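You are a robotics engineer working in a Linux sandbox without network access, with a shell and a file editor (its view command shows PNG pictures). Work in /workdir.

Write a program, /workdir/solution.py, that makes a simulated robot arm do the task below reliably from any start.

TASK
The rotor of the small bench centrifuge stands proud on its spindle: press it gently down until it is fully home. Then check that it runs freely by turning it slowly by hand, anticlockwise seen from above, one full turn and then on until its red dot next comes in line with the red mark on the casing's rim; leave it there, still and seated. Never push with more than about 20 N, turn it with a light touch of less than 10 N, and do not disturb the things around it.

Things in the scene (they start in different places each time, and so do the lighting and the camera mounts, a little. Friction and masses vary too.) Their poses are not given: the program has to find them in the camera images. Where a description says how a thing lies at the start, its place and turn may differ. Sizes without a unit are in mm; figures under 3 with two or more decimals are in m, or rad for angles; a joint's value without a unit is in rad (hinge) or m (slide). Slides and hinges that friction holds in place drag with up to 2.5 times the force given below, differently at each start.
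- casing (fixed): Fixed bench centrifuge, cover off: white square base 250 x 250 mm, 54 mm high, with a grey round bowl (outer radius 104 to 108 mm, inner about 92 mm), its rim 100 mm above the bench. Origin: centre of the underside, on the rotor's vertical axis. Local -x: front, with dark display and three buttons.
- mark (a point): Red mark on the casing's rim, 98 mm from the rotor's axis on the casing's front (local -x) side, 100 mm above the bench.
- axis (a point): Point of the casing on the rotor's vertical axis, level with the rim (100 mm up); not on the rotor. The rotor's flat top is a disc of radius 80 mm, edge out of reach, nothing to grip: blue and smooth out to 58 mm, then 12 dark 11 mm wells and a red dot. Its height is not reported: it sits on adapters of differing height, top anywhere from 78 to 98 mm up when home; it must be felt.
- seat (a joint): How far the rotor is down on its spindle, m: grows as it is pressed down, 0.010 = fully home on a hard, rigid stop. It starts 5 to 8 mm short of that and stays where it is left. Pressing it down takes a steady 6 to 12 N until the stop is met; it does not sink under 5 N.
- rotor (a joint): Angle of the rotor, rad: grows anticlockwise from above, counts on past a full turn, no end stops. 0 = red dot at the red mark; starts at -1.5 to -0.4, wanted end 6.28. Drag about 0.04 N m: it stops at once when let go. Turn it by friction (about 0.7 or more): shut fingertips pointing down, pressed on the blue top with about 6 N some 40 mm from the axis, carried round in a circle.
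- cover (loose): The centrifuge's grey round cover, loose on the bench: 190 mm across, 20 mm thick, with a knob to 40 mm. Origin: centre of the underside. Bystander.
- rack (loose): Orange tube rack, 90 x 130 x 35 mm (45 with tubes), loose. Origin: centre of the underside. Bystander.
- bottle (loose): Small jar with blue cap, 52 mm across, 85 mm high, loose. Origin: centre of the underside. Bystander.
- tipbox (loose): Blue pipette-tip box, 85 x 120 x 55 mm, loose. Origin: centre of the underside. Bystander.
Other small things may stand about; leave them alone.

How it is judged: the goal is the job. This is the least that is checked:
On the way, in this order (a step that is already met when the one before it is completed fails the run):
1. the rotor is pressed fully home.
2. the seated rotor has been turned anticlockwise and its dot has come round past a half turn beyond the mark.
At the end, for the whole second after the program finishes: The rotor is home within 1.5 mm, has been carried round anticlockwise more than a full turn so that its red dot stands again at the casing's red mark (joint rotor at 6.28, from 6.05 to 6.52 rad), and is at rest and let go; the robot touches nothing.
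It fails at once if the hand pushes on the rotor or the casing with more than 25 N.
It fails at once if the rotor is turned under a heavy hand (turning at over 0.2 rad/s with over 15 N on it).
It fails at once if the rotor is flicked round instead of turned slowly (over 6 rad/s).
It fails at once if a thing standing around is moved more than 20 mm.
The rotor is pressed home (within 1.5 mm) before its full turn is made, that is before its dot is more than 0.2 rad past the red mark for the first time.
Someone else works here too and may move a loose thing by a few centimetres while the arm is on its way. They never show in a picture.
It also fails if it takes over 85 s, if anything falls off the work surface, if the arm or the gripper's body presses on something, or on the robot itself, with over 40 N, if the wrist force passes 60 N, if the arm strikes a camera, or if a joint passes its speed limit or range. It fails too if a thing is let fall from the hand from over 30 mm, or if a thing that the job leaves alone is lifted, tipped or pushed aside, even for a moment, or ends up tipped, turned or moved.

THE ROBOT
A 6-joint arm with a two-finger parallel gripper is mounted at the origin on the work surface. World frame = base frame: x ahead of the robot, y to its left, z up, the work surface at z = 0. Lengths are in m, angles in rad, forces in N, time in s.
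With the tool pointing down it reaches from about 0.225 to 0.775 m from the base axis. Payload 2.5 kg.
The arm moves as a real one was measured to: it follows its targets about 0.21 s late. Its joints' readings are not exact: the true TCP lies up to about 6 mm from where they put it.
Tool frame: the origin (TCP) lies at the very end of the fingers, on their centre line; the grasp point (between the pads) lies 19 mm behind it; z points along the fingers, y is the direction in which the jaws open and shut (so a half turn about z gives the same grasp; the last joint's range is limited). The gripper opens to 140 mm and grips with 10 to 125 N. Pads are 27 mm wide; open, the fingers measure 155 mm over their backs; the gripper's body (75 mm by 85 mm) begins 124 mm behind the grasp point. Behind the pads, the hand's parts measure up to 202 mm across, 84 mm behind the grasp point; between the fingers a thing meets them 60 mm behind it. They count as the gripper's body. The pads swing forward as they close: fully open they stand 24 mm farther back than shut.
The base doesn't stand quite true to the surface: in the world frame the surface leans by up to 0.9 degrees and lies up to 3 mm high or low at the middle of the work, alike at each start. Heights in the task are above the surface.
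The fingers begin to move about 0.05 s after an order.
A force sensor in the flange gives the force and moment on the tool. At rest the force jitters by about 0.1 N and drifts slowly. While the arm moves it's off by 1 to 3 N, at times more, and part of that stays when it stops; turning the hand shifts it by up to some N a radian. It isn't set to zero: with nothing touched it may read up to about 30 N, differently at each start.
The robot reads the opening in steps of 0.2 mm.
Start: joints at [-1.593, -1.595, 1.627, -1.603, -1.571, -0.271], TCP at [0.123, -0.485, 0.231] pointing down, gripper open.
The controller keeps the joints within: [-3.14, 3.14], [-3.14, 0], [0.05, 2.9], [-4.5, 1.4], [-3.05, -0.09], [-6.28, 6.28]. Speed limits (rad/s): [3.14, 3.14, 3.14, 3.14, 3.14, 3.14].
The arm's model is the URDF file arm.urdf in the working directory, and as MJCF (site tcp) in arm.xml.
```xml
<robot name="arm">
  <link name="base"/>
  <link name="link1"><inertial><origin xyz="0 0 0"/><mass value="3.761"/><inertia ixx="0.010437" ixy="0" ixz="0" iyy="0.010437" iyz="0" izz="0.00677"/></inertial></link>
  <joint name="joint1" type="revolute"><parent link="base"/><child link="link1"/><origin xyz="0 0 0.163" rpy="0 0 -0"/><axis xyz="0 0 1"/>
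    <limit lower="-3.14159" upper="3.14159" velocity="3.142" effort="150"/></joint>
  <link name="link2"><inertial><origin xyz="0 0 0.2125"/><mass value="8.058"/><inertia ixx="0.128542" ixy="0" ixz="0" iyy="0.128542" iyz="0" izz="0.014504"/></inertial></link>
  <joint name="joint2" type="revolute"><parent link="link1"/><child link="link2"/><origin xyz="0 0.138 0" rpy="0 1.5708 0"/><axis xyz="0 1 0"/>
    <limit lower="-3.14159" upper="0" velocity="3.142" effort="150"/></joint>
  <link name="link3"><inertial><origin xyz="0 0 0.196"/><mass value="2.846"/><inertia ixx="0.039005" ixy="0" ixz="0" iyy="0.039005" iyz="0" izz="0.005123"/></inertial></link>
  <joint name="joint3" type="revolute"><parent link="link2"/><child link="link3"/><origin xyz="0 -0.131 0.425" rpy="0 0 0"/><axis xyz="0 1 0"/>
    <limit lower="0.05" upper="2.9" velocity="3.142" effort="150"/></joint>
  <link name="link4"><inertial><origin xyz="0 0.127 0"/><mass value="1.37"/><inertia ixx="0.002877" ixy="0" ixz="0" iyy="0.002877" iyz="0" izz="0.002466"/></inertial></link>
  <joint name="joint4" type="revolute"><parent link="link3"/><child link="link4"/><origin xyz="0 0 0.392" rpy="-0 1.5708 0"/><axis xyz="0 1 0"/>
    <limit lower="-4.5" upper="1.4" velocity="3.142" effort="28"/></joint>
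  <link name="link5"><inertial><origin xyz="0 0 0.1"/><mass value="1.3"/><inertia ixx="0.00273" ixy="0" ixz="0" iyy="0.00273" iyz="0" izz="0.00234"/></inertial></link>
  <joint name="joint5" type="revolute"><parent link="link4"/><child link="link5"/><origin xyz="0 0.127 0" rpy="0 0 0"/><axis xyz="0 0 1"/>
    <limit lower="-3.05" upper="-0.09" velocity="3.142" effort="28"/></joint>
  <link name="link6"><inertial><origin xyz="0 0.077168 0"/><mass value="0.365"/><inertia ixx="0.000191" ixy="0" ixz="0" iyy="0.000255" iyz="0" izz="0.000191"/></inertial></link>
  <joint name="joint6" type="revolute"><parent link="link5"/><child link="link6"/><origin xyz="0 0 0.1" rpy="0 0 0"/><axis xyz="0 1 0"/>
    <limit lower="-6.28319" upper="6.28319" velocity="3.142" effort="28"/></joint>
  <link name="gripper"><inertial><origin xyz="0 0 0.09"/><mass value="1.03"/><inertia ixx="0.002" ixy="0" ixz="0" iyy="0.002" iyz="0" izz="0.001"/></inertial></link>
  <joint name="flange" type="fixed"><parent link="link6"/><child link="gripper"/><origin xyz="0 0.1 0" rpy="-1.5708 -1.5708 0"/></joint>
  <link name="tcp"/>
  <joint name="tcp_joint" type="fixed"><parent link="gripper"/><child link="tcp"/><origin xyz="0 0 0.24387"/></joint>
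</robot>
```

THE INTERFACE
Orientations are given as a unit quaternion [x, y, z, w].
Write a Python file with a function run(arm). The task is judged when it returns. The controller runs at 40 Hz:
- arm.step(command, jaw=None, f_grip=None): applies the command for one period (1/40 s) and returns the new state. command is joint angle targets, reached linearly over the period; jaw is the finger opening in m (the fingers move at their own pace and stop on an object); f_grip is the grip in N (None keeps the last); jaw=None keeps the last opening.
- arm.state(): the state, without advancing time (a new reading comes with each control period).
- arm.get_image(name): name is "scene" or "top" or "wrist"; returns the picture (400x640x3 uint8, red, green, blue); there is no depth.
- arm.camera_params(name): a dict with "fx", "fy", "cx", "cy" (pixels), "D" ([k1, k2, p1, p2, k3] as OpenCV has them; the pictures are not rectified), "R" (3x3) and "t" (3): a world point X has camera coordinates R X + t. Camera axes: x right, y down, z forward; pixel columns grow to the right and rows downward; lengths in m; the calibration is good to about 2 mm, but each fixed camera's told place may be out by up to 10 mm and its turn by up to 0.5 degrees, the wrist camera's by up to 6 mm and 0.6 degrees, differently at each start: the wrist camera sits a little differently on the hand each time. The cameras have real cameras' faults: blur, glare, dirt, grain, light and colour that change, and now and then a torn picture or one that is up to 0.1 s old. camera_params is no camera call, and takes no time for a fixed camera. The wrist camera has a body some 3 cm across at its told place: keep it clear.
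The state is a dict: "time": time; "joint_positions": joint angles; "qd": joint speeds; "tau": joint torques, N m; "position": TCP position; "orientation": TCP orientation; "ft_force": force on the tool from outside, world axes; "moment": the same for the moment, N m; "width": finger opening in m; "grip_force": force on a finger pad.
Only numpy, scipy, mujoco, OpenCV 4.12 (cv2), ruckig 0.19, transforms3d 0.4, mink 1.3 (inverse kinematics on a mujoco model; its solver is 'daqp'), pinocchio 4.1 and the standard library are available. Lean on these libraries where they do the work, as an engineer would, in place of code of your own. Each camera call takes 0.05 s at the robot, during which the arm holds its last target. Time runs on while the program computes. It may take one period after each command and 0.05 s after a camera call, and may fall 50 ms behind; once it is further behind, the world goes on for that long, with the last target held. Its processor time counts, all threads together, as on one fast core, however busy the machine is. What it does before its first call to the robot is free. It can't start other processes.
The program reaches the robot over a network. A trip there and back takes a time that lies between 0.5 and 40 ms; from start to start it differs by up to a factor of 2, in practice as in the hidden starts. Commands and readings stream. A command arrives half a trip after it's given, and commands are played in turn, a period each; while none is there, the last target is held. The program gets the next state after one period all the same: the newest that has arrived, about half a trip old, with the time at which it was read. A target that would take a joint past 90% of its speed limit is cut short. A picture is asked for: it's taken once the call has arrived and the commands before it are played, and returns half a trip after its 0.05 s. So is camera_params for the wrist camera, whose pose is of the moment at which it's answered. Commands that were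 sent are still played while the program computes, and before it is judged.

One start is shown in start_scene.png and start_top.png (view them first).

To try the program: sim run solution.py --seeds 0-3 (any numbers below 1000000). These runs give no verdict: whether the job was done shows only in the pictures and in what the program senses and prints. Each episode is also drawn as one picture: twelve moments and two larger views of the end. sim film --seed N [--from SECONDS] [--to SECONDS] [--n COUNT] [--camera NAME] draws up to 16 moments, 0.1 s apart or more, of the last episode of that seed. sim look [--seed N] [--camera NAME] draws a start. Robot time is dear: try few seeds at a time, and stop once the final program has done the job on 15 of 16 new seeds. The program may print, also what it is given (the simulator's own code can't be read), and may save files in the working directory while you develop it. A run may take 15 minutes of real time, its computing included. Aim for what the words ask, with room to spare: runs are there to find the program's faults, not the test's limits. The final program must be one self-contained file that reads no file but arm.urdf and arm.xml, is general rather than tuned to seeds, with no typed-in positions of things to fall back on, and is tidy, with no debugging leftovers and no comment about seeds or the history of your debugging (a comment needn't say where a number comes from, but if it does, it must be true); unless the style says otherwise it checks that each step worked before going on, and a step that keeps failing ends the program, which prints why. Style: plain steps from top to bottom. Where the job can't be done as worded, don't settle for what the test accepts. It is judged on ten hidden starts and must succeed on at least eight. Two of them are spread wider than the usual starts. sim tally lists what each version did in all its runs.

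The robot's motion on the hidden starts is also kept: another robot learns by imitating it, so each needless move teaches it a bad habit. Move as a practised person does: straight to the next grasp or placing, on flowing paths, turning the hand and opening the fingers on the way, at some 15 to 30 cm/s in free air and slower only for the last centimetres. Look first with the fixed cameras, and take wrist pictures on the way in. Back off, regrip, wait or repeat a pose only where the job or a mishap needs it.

View /workdir/start_scene.png

View /workdir/start_top.png

```bash
cd /workdir; ls -la; cat arm.xml; sim --help; sim run --help; sim look --help; sim film --help; nproc
```

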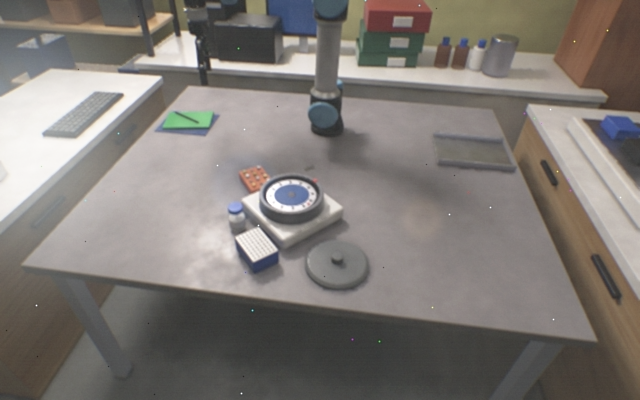

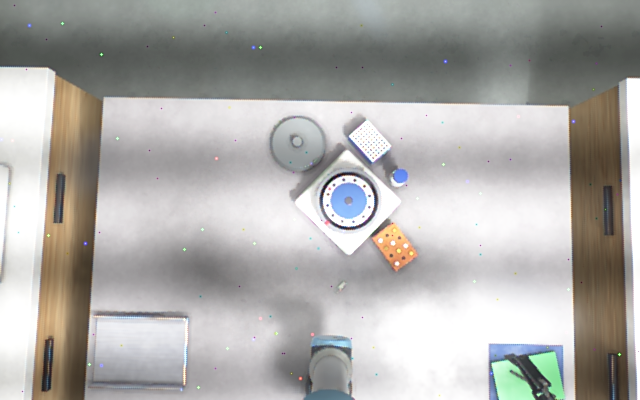

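```text
total 580
drwxr-xr-x  3 agent agent   4096 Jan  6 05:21 .
drwxr-xr-x 23 root  root    4096 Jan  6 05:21 ..
-rw-r--r--  1 agent agent   2854 Jan  1  1970 arm.urdf
-rw-r--r--  1 agent agent   1910 Jan  1  1970 arm.xml
drwxr-xr-x  2 agent agent   4096 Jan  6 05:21 pics
-rw-r--r--  1 agent agent 300253 Jan  1  1970 start_scene.png
-rw-r--r--  1 agent agent 266853 Jan  1  1970 start_top.png
<mujoco model="arm">
  <compiler angle="radian" eulerseq="XYZ"/>
  <worldbody>
    <body name="link1" pos="0 0 0.163" euler="0 0 -0">
      <joint name="joint1" axis="0 0 1" range="-3.14159 3.14159" armature="2.92"/>
      <inertial pos="0 0 0" mass="3.761" fullinertia="0.010437 0.010437 0.00677 0 0 0"/>
      <body name="link2" pos="0 0.138 0" euler="0 1.5708 0">
        <joint name="joint2" axis="0 1 0" range="-3.14159 0" armature="2.93"/>
        <inertial pos="0 0 0.2125" mass="8.058" fullinertia="0.128542 0.128542 0.014504 0 0 0"/>
        <body name="link3" pos="0 -0.131 0.425" euler="0 0 0">
          <joint name="joint3" axis="0 1 0" range="0.05 2.9" armature="2.59"/>
          <inertial pos="0 0 0.196" mass="2.846" fullinertia="0.039005 0.039005 0.005123 0 0 0"/>
          <body name="link4" pos="0 0 0.392" euler="-0 1.5708 0">
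            <joint name="joint4" axis="0 1 0" range="-4.5 1.4" armature="0.304"/>
            <inertial pos="0 0.127 0" mass="1.37" fullinertia="0.002877 0.002877 0.002466 0 0 0"/>
            <body name="link5" pos="0 0.127 0" euler="0 0 0">
              <joint name="joint5" axis="0 0 1" range="-3.05 -0.09" armature="0.299"/>
              <inertial pos="0 0 0.1" mass="1.3" fullinertia="0.00273 0.00273 0.00234 0 0 0"/>
              <body name="link6" pos="0 0 0.1" euler="0 0 0">
                <joint name="joint6" axis="0 1 0" range="-6.28319 6.28319" armature="0.292"/>
                <inertial pos="0 0.077168 0" mass="0.365" fullinertia="0.000191 0.000255 0.000191 0 0 0"/>
                <body name="gripper" pos="0 0.1 0" euler="-1.5708 -1.5708 0">
                  <inertial pos="0 0 0.090" mass="1.03" diaginertia="0.002 0.002 0.001"/>
                  <site name="tcp" pos="0 0 0.24387"/>
                </body>
              </body>
            </body>
          </body>
        </body>
      </body>
    </body>
  </worldbody>
</mujoco>usage: sim [-h] {run,look,film,tally} ...

positional arguments:
  {run,look,film,tally}

options:
  -h, --help            show this help message and exit
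usage: sim run [-h] [--seeds SEEDS] [--film] program

positional arguments:
  program

options:
  -h, --help     show this help message and exit
  --seeds SEEDS
  --film
usage: sim look [-h] [--seed SEED] [--camera CAMERA]

options:
  -h, --help       show this help message and exit
  --seed SEED
  --camera CAMERA
usage: sim film [-h] [--seed SEED] [--from START] [--to STOP] [--n N]
                [--camera CAMERA]

options:
  -h, --help       show this help message and exit
  --seed SEED
  --from START
  --to STOP
  --n N
  --camera CAMERA
4
```

```bash
cd /workdir; mkdir -p dev data; cat > dev/probe0.py <<'E'
import numpy as np, pickle, time
def run(arm):
    d={}
    s=arm.state(); print(s)
    for n in ("top","scene","wrist"):
        d[n]=[arm.get_image(n) for _ in range(3)]
        d[n+"_p"]=arm.camera_params(n); print(n,d[n+"_p"])
    d['s']=arm.state(); print(d['s']['time'])
    pickle.dump(d,open("/workdir/data/p0_%d.pkl"%(time.time()*1000),"wb"))
E
sim run dev/probe0.py --seeds 0-1; ls data pics; for s in 2 3; do sim look --seed $s --camera top; done
```

```text
seed 0: ran (2.03 s)
  peaks (forces smoothed over 0.04 s; joint_speed as a share of its limit): {'wrist_N': 0.02, 'joint_speed': 0.0}
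  printed:
    {'time': 0.0, 'joint_positions': array([-1.593312, -1.5945  ,  1.627212, -1.6035  , -1.5708  , -0.27132 ]), 'qd': array([ 0.00037084, -0.00058761, -0.00110012, -0.00012242, -0.00104757,
            0.00031577]), 'tau': array([-1.92881918e-01, -2.24901715e+01, -2.37056227e+01, -2.66043466e+00,
           -1.04415130e-02,  8.74032035e-03]), 'position': array([ 0.12311957, -0.48460902,  0.23119296]), 'orientation': array([ 7.89381175e-01, -6.13903380e-01, -3.95608045e-06, -2.24864730e-06]), 'ft_force': array([ 2.61079545,  4.72786298, -7.90066542]), 'moment': array([ 0.16046604, -0.01330019,  0.04572867]), 'grip_force': 0.0, 'width': 0.14005599999999999}
    top {'fx': 382.3, 'fy': 382.3, 'cx': 320.9, 'cy': 198.3, 'D': array([0., 0., 0., 0., 0.]), 'R': array([[-0.01018785, -0.99992693, -0.00650637],
           [-0.99712757,  0.01064726, -0.07498834],
           [ 0.07505213,  0.00572371, -0.99716318]]), 't': array([0.03063764, 0.61084756, 1.22937415])}
    scene {'fx': 393.66, 'fy': 392.64, 'cx': 311.07, 'cy': 201.75, 'D': array([-0.05142,  0.05377, -0.00019,  0.00067, -0.01749]), 'R': array([[-0.12358142,  0.99218733,  0.01708634],
           [ 0.63896823,  0.09273664, -0.76362262],
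           [-0.75924122, -0.08345194, -0.64543671]]), 't': array([ 0.0304924 , -0.31310352,  1.75862728])}
    wrist {'fx': 195.18666666666664, 'fy': 195.27333333333334, 'cx': 320.88, 'cy': 200.65333333333334, 'D': array([0., 0., 0., 0., 0.]), 'R': array([[-9.69104420e-01, -2.46650584e-01, -3.35646663e-04],
           [-2.40352577e-01,  9.44051882e-01,  2.25824451e-01],
           [-5.53828647e-02,  2.18928147e-01, -9.74167955e-01]]), 't': array([-0.01630347,  0.45698874,  0.57226653])}
    0.725
seed 1: ran (2.04 s)
  peaks (forces smoothed over 0.04 s; joint_speed as a share of its limit): {'wrist_N': 0.02, 'joint_speed': 0.0}
  printed:
    {'time': 0.0, 'joint_positions': array([-1.5933  , -1.5945  ,  1.6272  , -1.6035  , -1.5708  , -0.271296]), 'qd': array([-4.90970979e-04,  1.99086715e-05, -9.16307946e-04,  3.44386032e-04,
            1.35057454e-03,  1.40317926e-03]), 'tau': array([-1.88158324e-01, -2.25187350e+01, -2.36948418e+01, -2.65719980e+00,
            1.36288734e-02,  2.03118351e-02]), 'position': array([ 0.12312529, -0.48461182,  0.23119886]), 'orientation': array([ 7.89377492e-01, -6.13908116e-01, -3.80179231e-07,  2.56937378e-06]), 'ft_force': array([ 0.62391362, -4.714037  , -2.04287383]), 'moment': array([ 0.01536829, -0.00020849,  0.015231  ]), 'grip_force': 0.0, 'width': 0.14005599999999999}
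    top {'fx': 382.3, 'fy': 382.3, 'cx': 320.9, 'cy': 198.3, 'D': array([0., 0., 0., 0., 0.]), 'R': array([[-0.02030695, -0.99971928, -0.01220581],
           [-0.99627043,  0.02125791, -0.08362618],
           [ 0.08386218,  0.01046209, -0.99642244]]), 't': array([0.05447701, 0.5991935 , 1.24411849])}
    scene {'fx': 393.66, 'fy': 392.64, 'cx': 311.07, 'cy': 201.75, 'D': array([-0.05142,  0.05377, -0.00019,  0.00067, -0.01749]), 'R': array([[-0.0960263 ,  0.99525493,  0.0157025 ],
           [ 0.62874095,  0.07287823, -0.77419221],
           [-0.77166299, -0.06447001, -0.63275576]]), 't': array([ 0.01207009, -0.31817929,  1.74029129])}
    wrist {'fx': 195.18666666666664, 'fy': 195.27333333333334, 'cx': 320.88, 'cy': 200.65333333333334, 'D': array([0., 0., 0., 0., 0.]), 'R': array([[-9.69104420e-01, -2.46650583e-01, -3.35625386e-04],
           [-2.40352565e-01,  9.44051855e-01,  2.25824576e-01],
           [-5.53829156e-02,  2.18928264e-01, -9.74167926e-01]]), 't': array([-0.01629885,  0.45698882,  0.57226786])}
    0.725
2 run
data:
p0_1799212920267.pkl
p0_1799212920294.pkl

pics:
picture: /workdir/pics/look_1.png
picture: /workdir/pics/look_2.png
```

```bash
cd /workdir; cat > dev/v.py <<'E'
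import pickle,glob,cv2,numpy as np
rows=[]
for f in sorted(glob.glob('data/p0*')):
    d=pickle.load(open(f,'rb'))
    r=[cv2.resize(d['top'][0][100:300,240:440],None,fx=3,fy=3,interpolation=cv2.INTER_CUBIC),cv2.resize(d['scene'][0][110:310,200:400],None,fx=3,fy=3,interpolation=cv2.INTER_CUBIC),cv2.resize(d['wrist'][0],(600,600))]
    rows.append(np.hstack(r))
cv2.imwrite('pics/a.png',np.vstack(rows)[...,::-1])
E
python dev/v.py
```

View /workdir/pics/a.png

View /workdir/pics/look_1.png

View /workdir/pics/look_2.png

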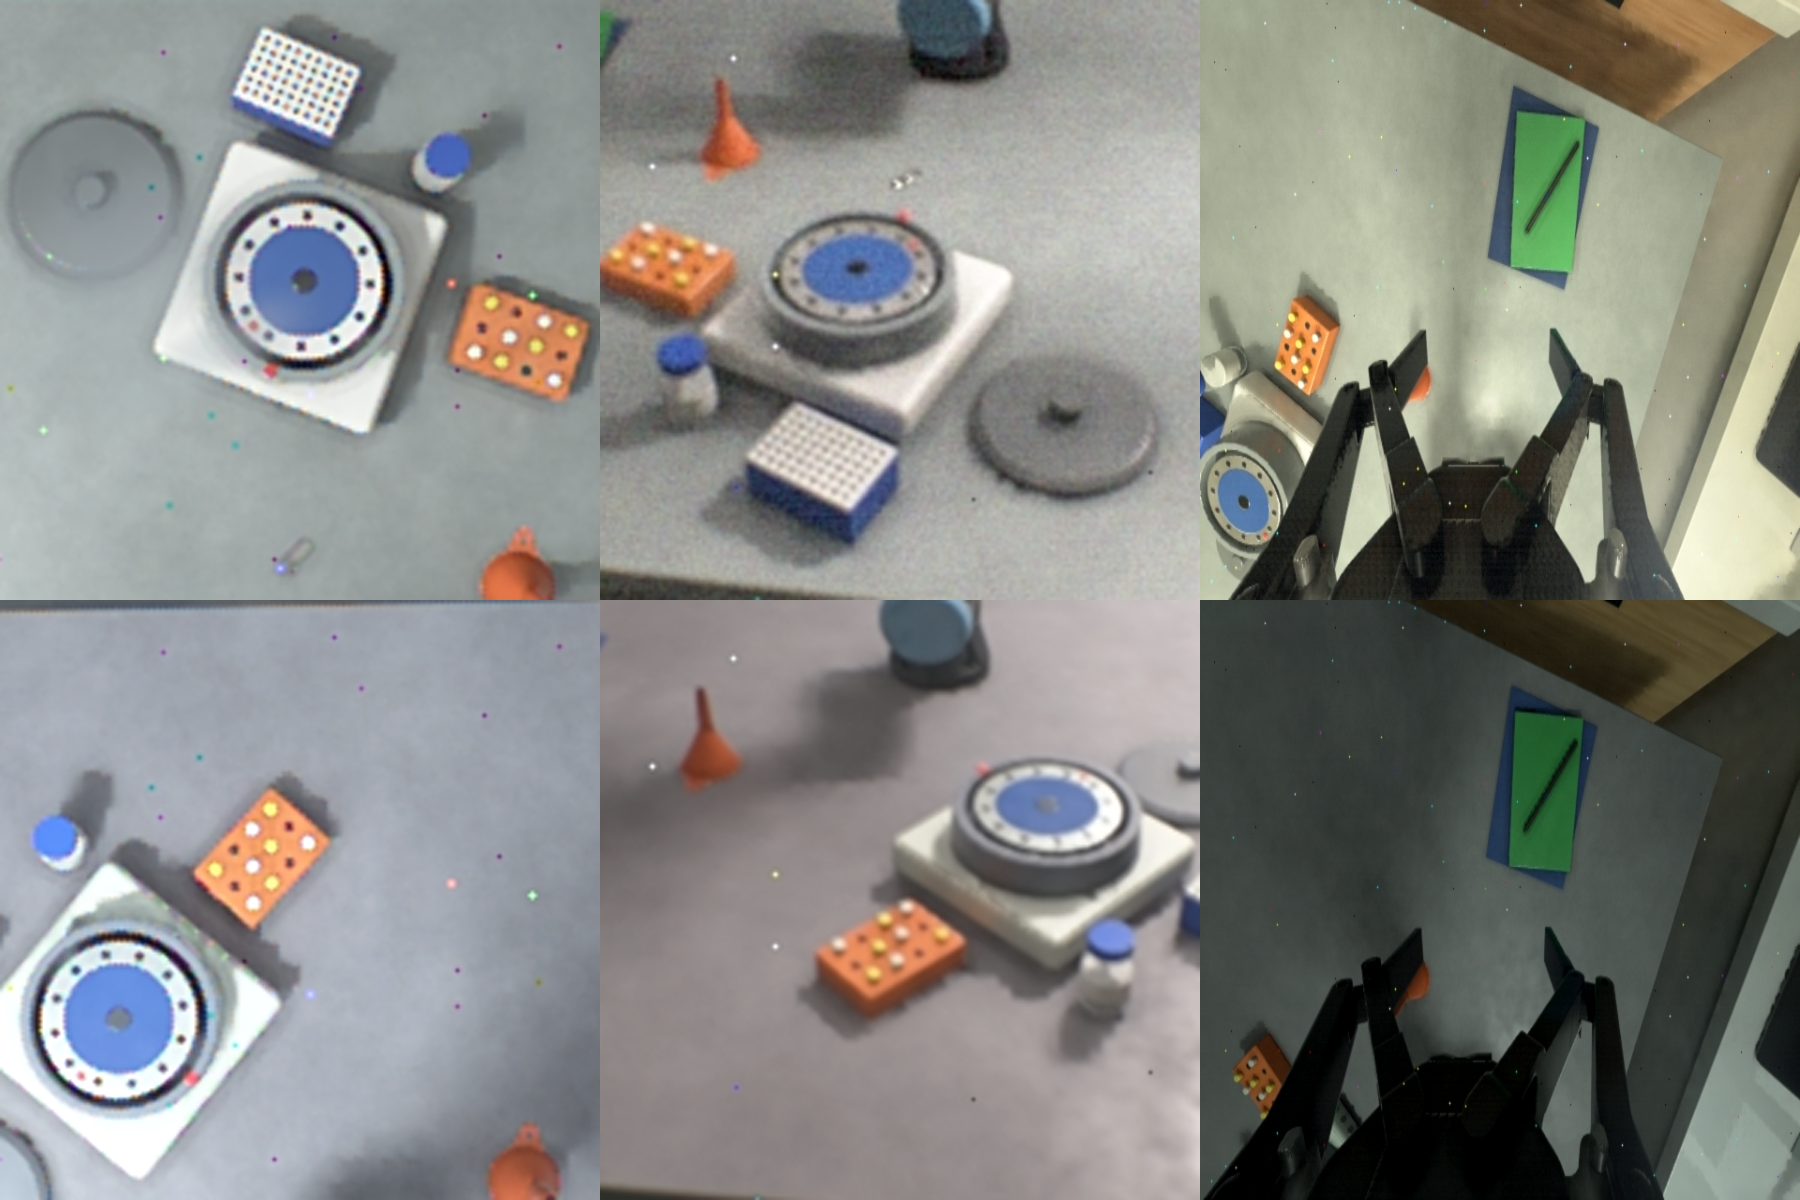

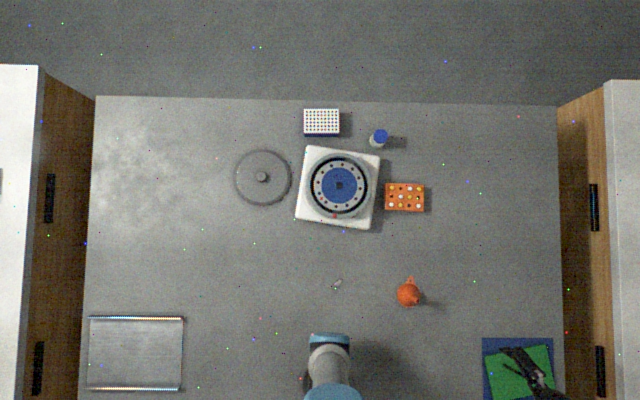

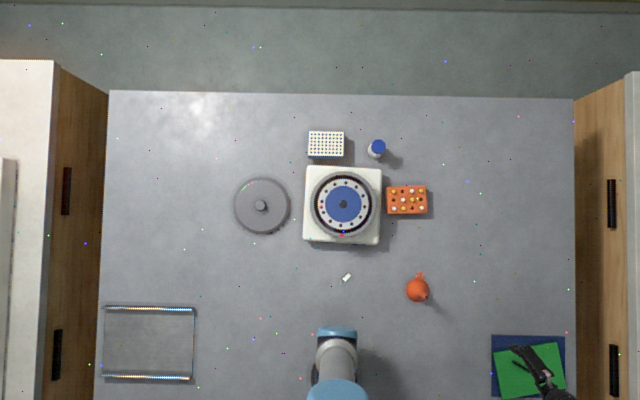

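```bash
cd /workdir; cat > dev/vis.py <<'E'
import numpy as np, cv2
from scipy.optimize import least_squares
def project(cam,P):
    P=np.asarray(P,float); X=P@cam["R"].T+cam["t"]
    x,y=X[...,0]/X[...,2],X[...,1]/X[...,2]
    k1,k2,p1,p2,k3=cam["D"]; r2=x*x+y*y; g=1+r2*(k1+r2*(k2+r2*k3))
    return np.stack([cam["fx"]*(x*g+2*p1*x*y+p2*(r2+2*x*x))+cam["cx"],cam["fy"]*(y*g+p1*(r2+2*y*y)+2*p2*x*y)+cam["cy"]],-1)
def sample(img,cam,P):
    uv=project(cam,P).astype(np.float32)
    return cv2.remap(img,uv[...,0],uv[...,1],cv2.INTER_LINEAR).astype(np.float32)
def blueness(c): return (c[...,2]-c[...,0])/(c.sum(-1)+30)
def find(img,cam,z=0.095):
    s=0.004
    xs=np.arange(0.15,0.9,s); ys=np.arange(-0.55,0.55,s)
    X,Y=np.meshgrid(xs,ys,indexing='ij')
    v=sample(img,cam,np.stack([X,Y,0*X+z],-1)); b=blueness(v)
    g=np.arange(-22,23)*s; r=np.hypot(*np.meshgrid(g,g))
    a=((r>0.018)&(r<0.052)).astype(np.float32); o=((r>0.062)&(r<0.078)).astype(np.float32)
    sc=cv2.matchTemplate(b,np.where(a>0,1/a.sum(),0).astype(np.float32)-o/o.sum(),cv2.TM_CCOEFF_NORMED)
    i,j=np.unravel_index(sc.argmax(),sc.shape)
    return np.array([xs[i+22],ys[j+22],z]),sc.max()
def polar(img,cam,c,rs,n=360):
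    a=np.arange(n)*2*np.pi/n
    P=np.stack([c[0]+np.outer(np.cos(a),rs),c[1]+np.outer(np.sin(a),rs),np.full((n,len(rs)),c[2])],-1)
    return sample(img,cam,P)
def red(c): return (c[...,0]-np.maximum(c[...,1],c[...,2]))/(c.sum(-1)+30)
E
cat > dev/p1body.py <<'E'
import mujoco, mink, pickle, time
from scipy.spatial.transform import Rotation as Rot
M=mujoco.MjModel.from_xml_path("arm.xml"); cfg=mink.Configuration(M)
task=mink.FrameTask("tcp","site",1.0,1.0)
def ik(p,R,q):
    cfg.update(q); task.set_target(mink.SE3.from_rotation_and_translation(mink.SO3.from_matrix(R),np.array(p)))
    for _ in range(2):
        cfg.integrate_inplace(mink.solve_ik(cfg,[task],1.0,"daqp",1e-9,limits=[]),1.0)
    return cfg.q.copy()
def ori(yaw,tilt): return (Rot.from_euler('z',yaw)*Rot.from_euler('y',tilt)*Rot.from_euler('x',np.pi)).as_matrix()
def run(arm):
    L=[];I=[]
    try: go(arm,L,I)
    finally: pickle.dump((L,I),open("/workdir/data/p1_%d.pkl"%(time.time()*1000),"wb"))
def go(arm,L,I):
    def pic(n):
        im=arm.get_image(n); cp=arm.camera_params(n); I.append((n,im,cp,arm.state())); return im,cp
    im,cp=pic("top"); pic("scene"); pic("wrist")
    c,sc=find(im,cp); print(c,sc)
    m=red(polar(im,cp,c,np.arange(.093,.104,.002))).mean(1).argmax()*np.pi/180
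    d=red(polar(im,cp,c,np.arange(.064,.075,.002))).mean(1).argmax()*np.pi/180
    print(m,d)
    s=arm.state(); q=s['joint_positions'].copy(); p0=s['position']; R0=Rot.from_quat(s['orientation']).as_matrix(); y0=np.arctan2(R0[1,0],R0[0,0])
    y1=m-2*np.pi; tilt=TILT
    def st(p,y,t,tag):
        nonlocal q,s
        q=ik(p,ori(y,t),q); s=arm.step(q,jaw=0,f_grip=40); L.append((tag,np.array(p),q,s)); return s
    a0=d+np.pi; u=lambda a:np.array([np.cos(a),np.sin(a),0])
    off=-np.sign(tilt)*0.0135*u(y1)
    p1=c+0.04*u(a0)+off; p1[2]=0.16
    for k in range(1,141):
        t=k/140; t=t**3*(10-15*t+6*t*t); st(p0+(p1-p0)*t,y0+(y1-y0)*t,tilt*t,'app')
    for k in range(20): st(p1,y1,tilt,'hold')
    pic("wrist"); p=p1.copy()
    for k in range(40): p[2]-=0.001; st(p,y1,tilt,'down')
    for k in range(20): st(p,y1,tilt,'hold')
    pic("wrist")
    f0=s['ft_force'].copy()
    while s['ft_force'][2]-f0[2]<4 and p[2]>0.06: p[2]-=0.008/40; st(p,y1,tilt,'seek')
    while s['ft_force'][2]-f0[2]<14.5 and p[2]>0.06: p[2]-=0.002/40; st(p,y1,tilt,'press')
    for k in range(30): st(p,y1,tilt,'hold')
    pic("wrist")
    while s['ft_force'][2]-f0[2]>7: p[2]+=0.0005/40; st(p,y1,tilt,'ease')
    for k in range(20): st(p,y1,tilt,'hold')
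    a=a0;k=0
    while a<a0+7:
        a+=0.4/40*min(1,k/30);k+=1
        z=p[2]+np.clip(s['ft_force'][2]-f0[2]-6,-6,10)*0.00012/40
        p=c+0.04*u(a)+off;p[2]=z; st(p,y1,tilt,'turn')
        if s['ft_force'][2]-f0[2]>13: break
        if k%50==0: pic("wrist")
    for k in range(20): st(p,y1,tilt,'hold')
    pic("wrist")
    for k in range(40): p[2]+=0.0005*min(1,k/20); st(p,y1,tilt,'up')
    for k in range(20): st(p,y1,tilt,'hold')
    pic("wrist")
E
(cat dev/vis.py; echo "TILT=0.0"; cat dev/p1body.py) > dev/probe1.py; sim run dev/probe1.py --seeds 0; ls pics
```

```text
seed 0: ran (39.63 s, 0.07 s of it while the program computed)
  peaks (forces smoothed over 0.04 s; joint_speed as a share of its limit): {'wrist_N': 18.23, 'joint_speed': 0.62}
  printed:
    [ 0.622 -0.042  0.095] 0.7164947
    2.740166925631097 2.2689280275926285
seed 0 drawn, picture: /workdir/pics/film_3_0.png
1 run
a.png
film_3_0.png
look_1.png
look_2.png
```

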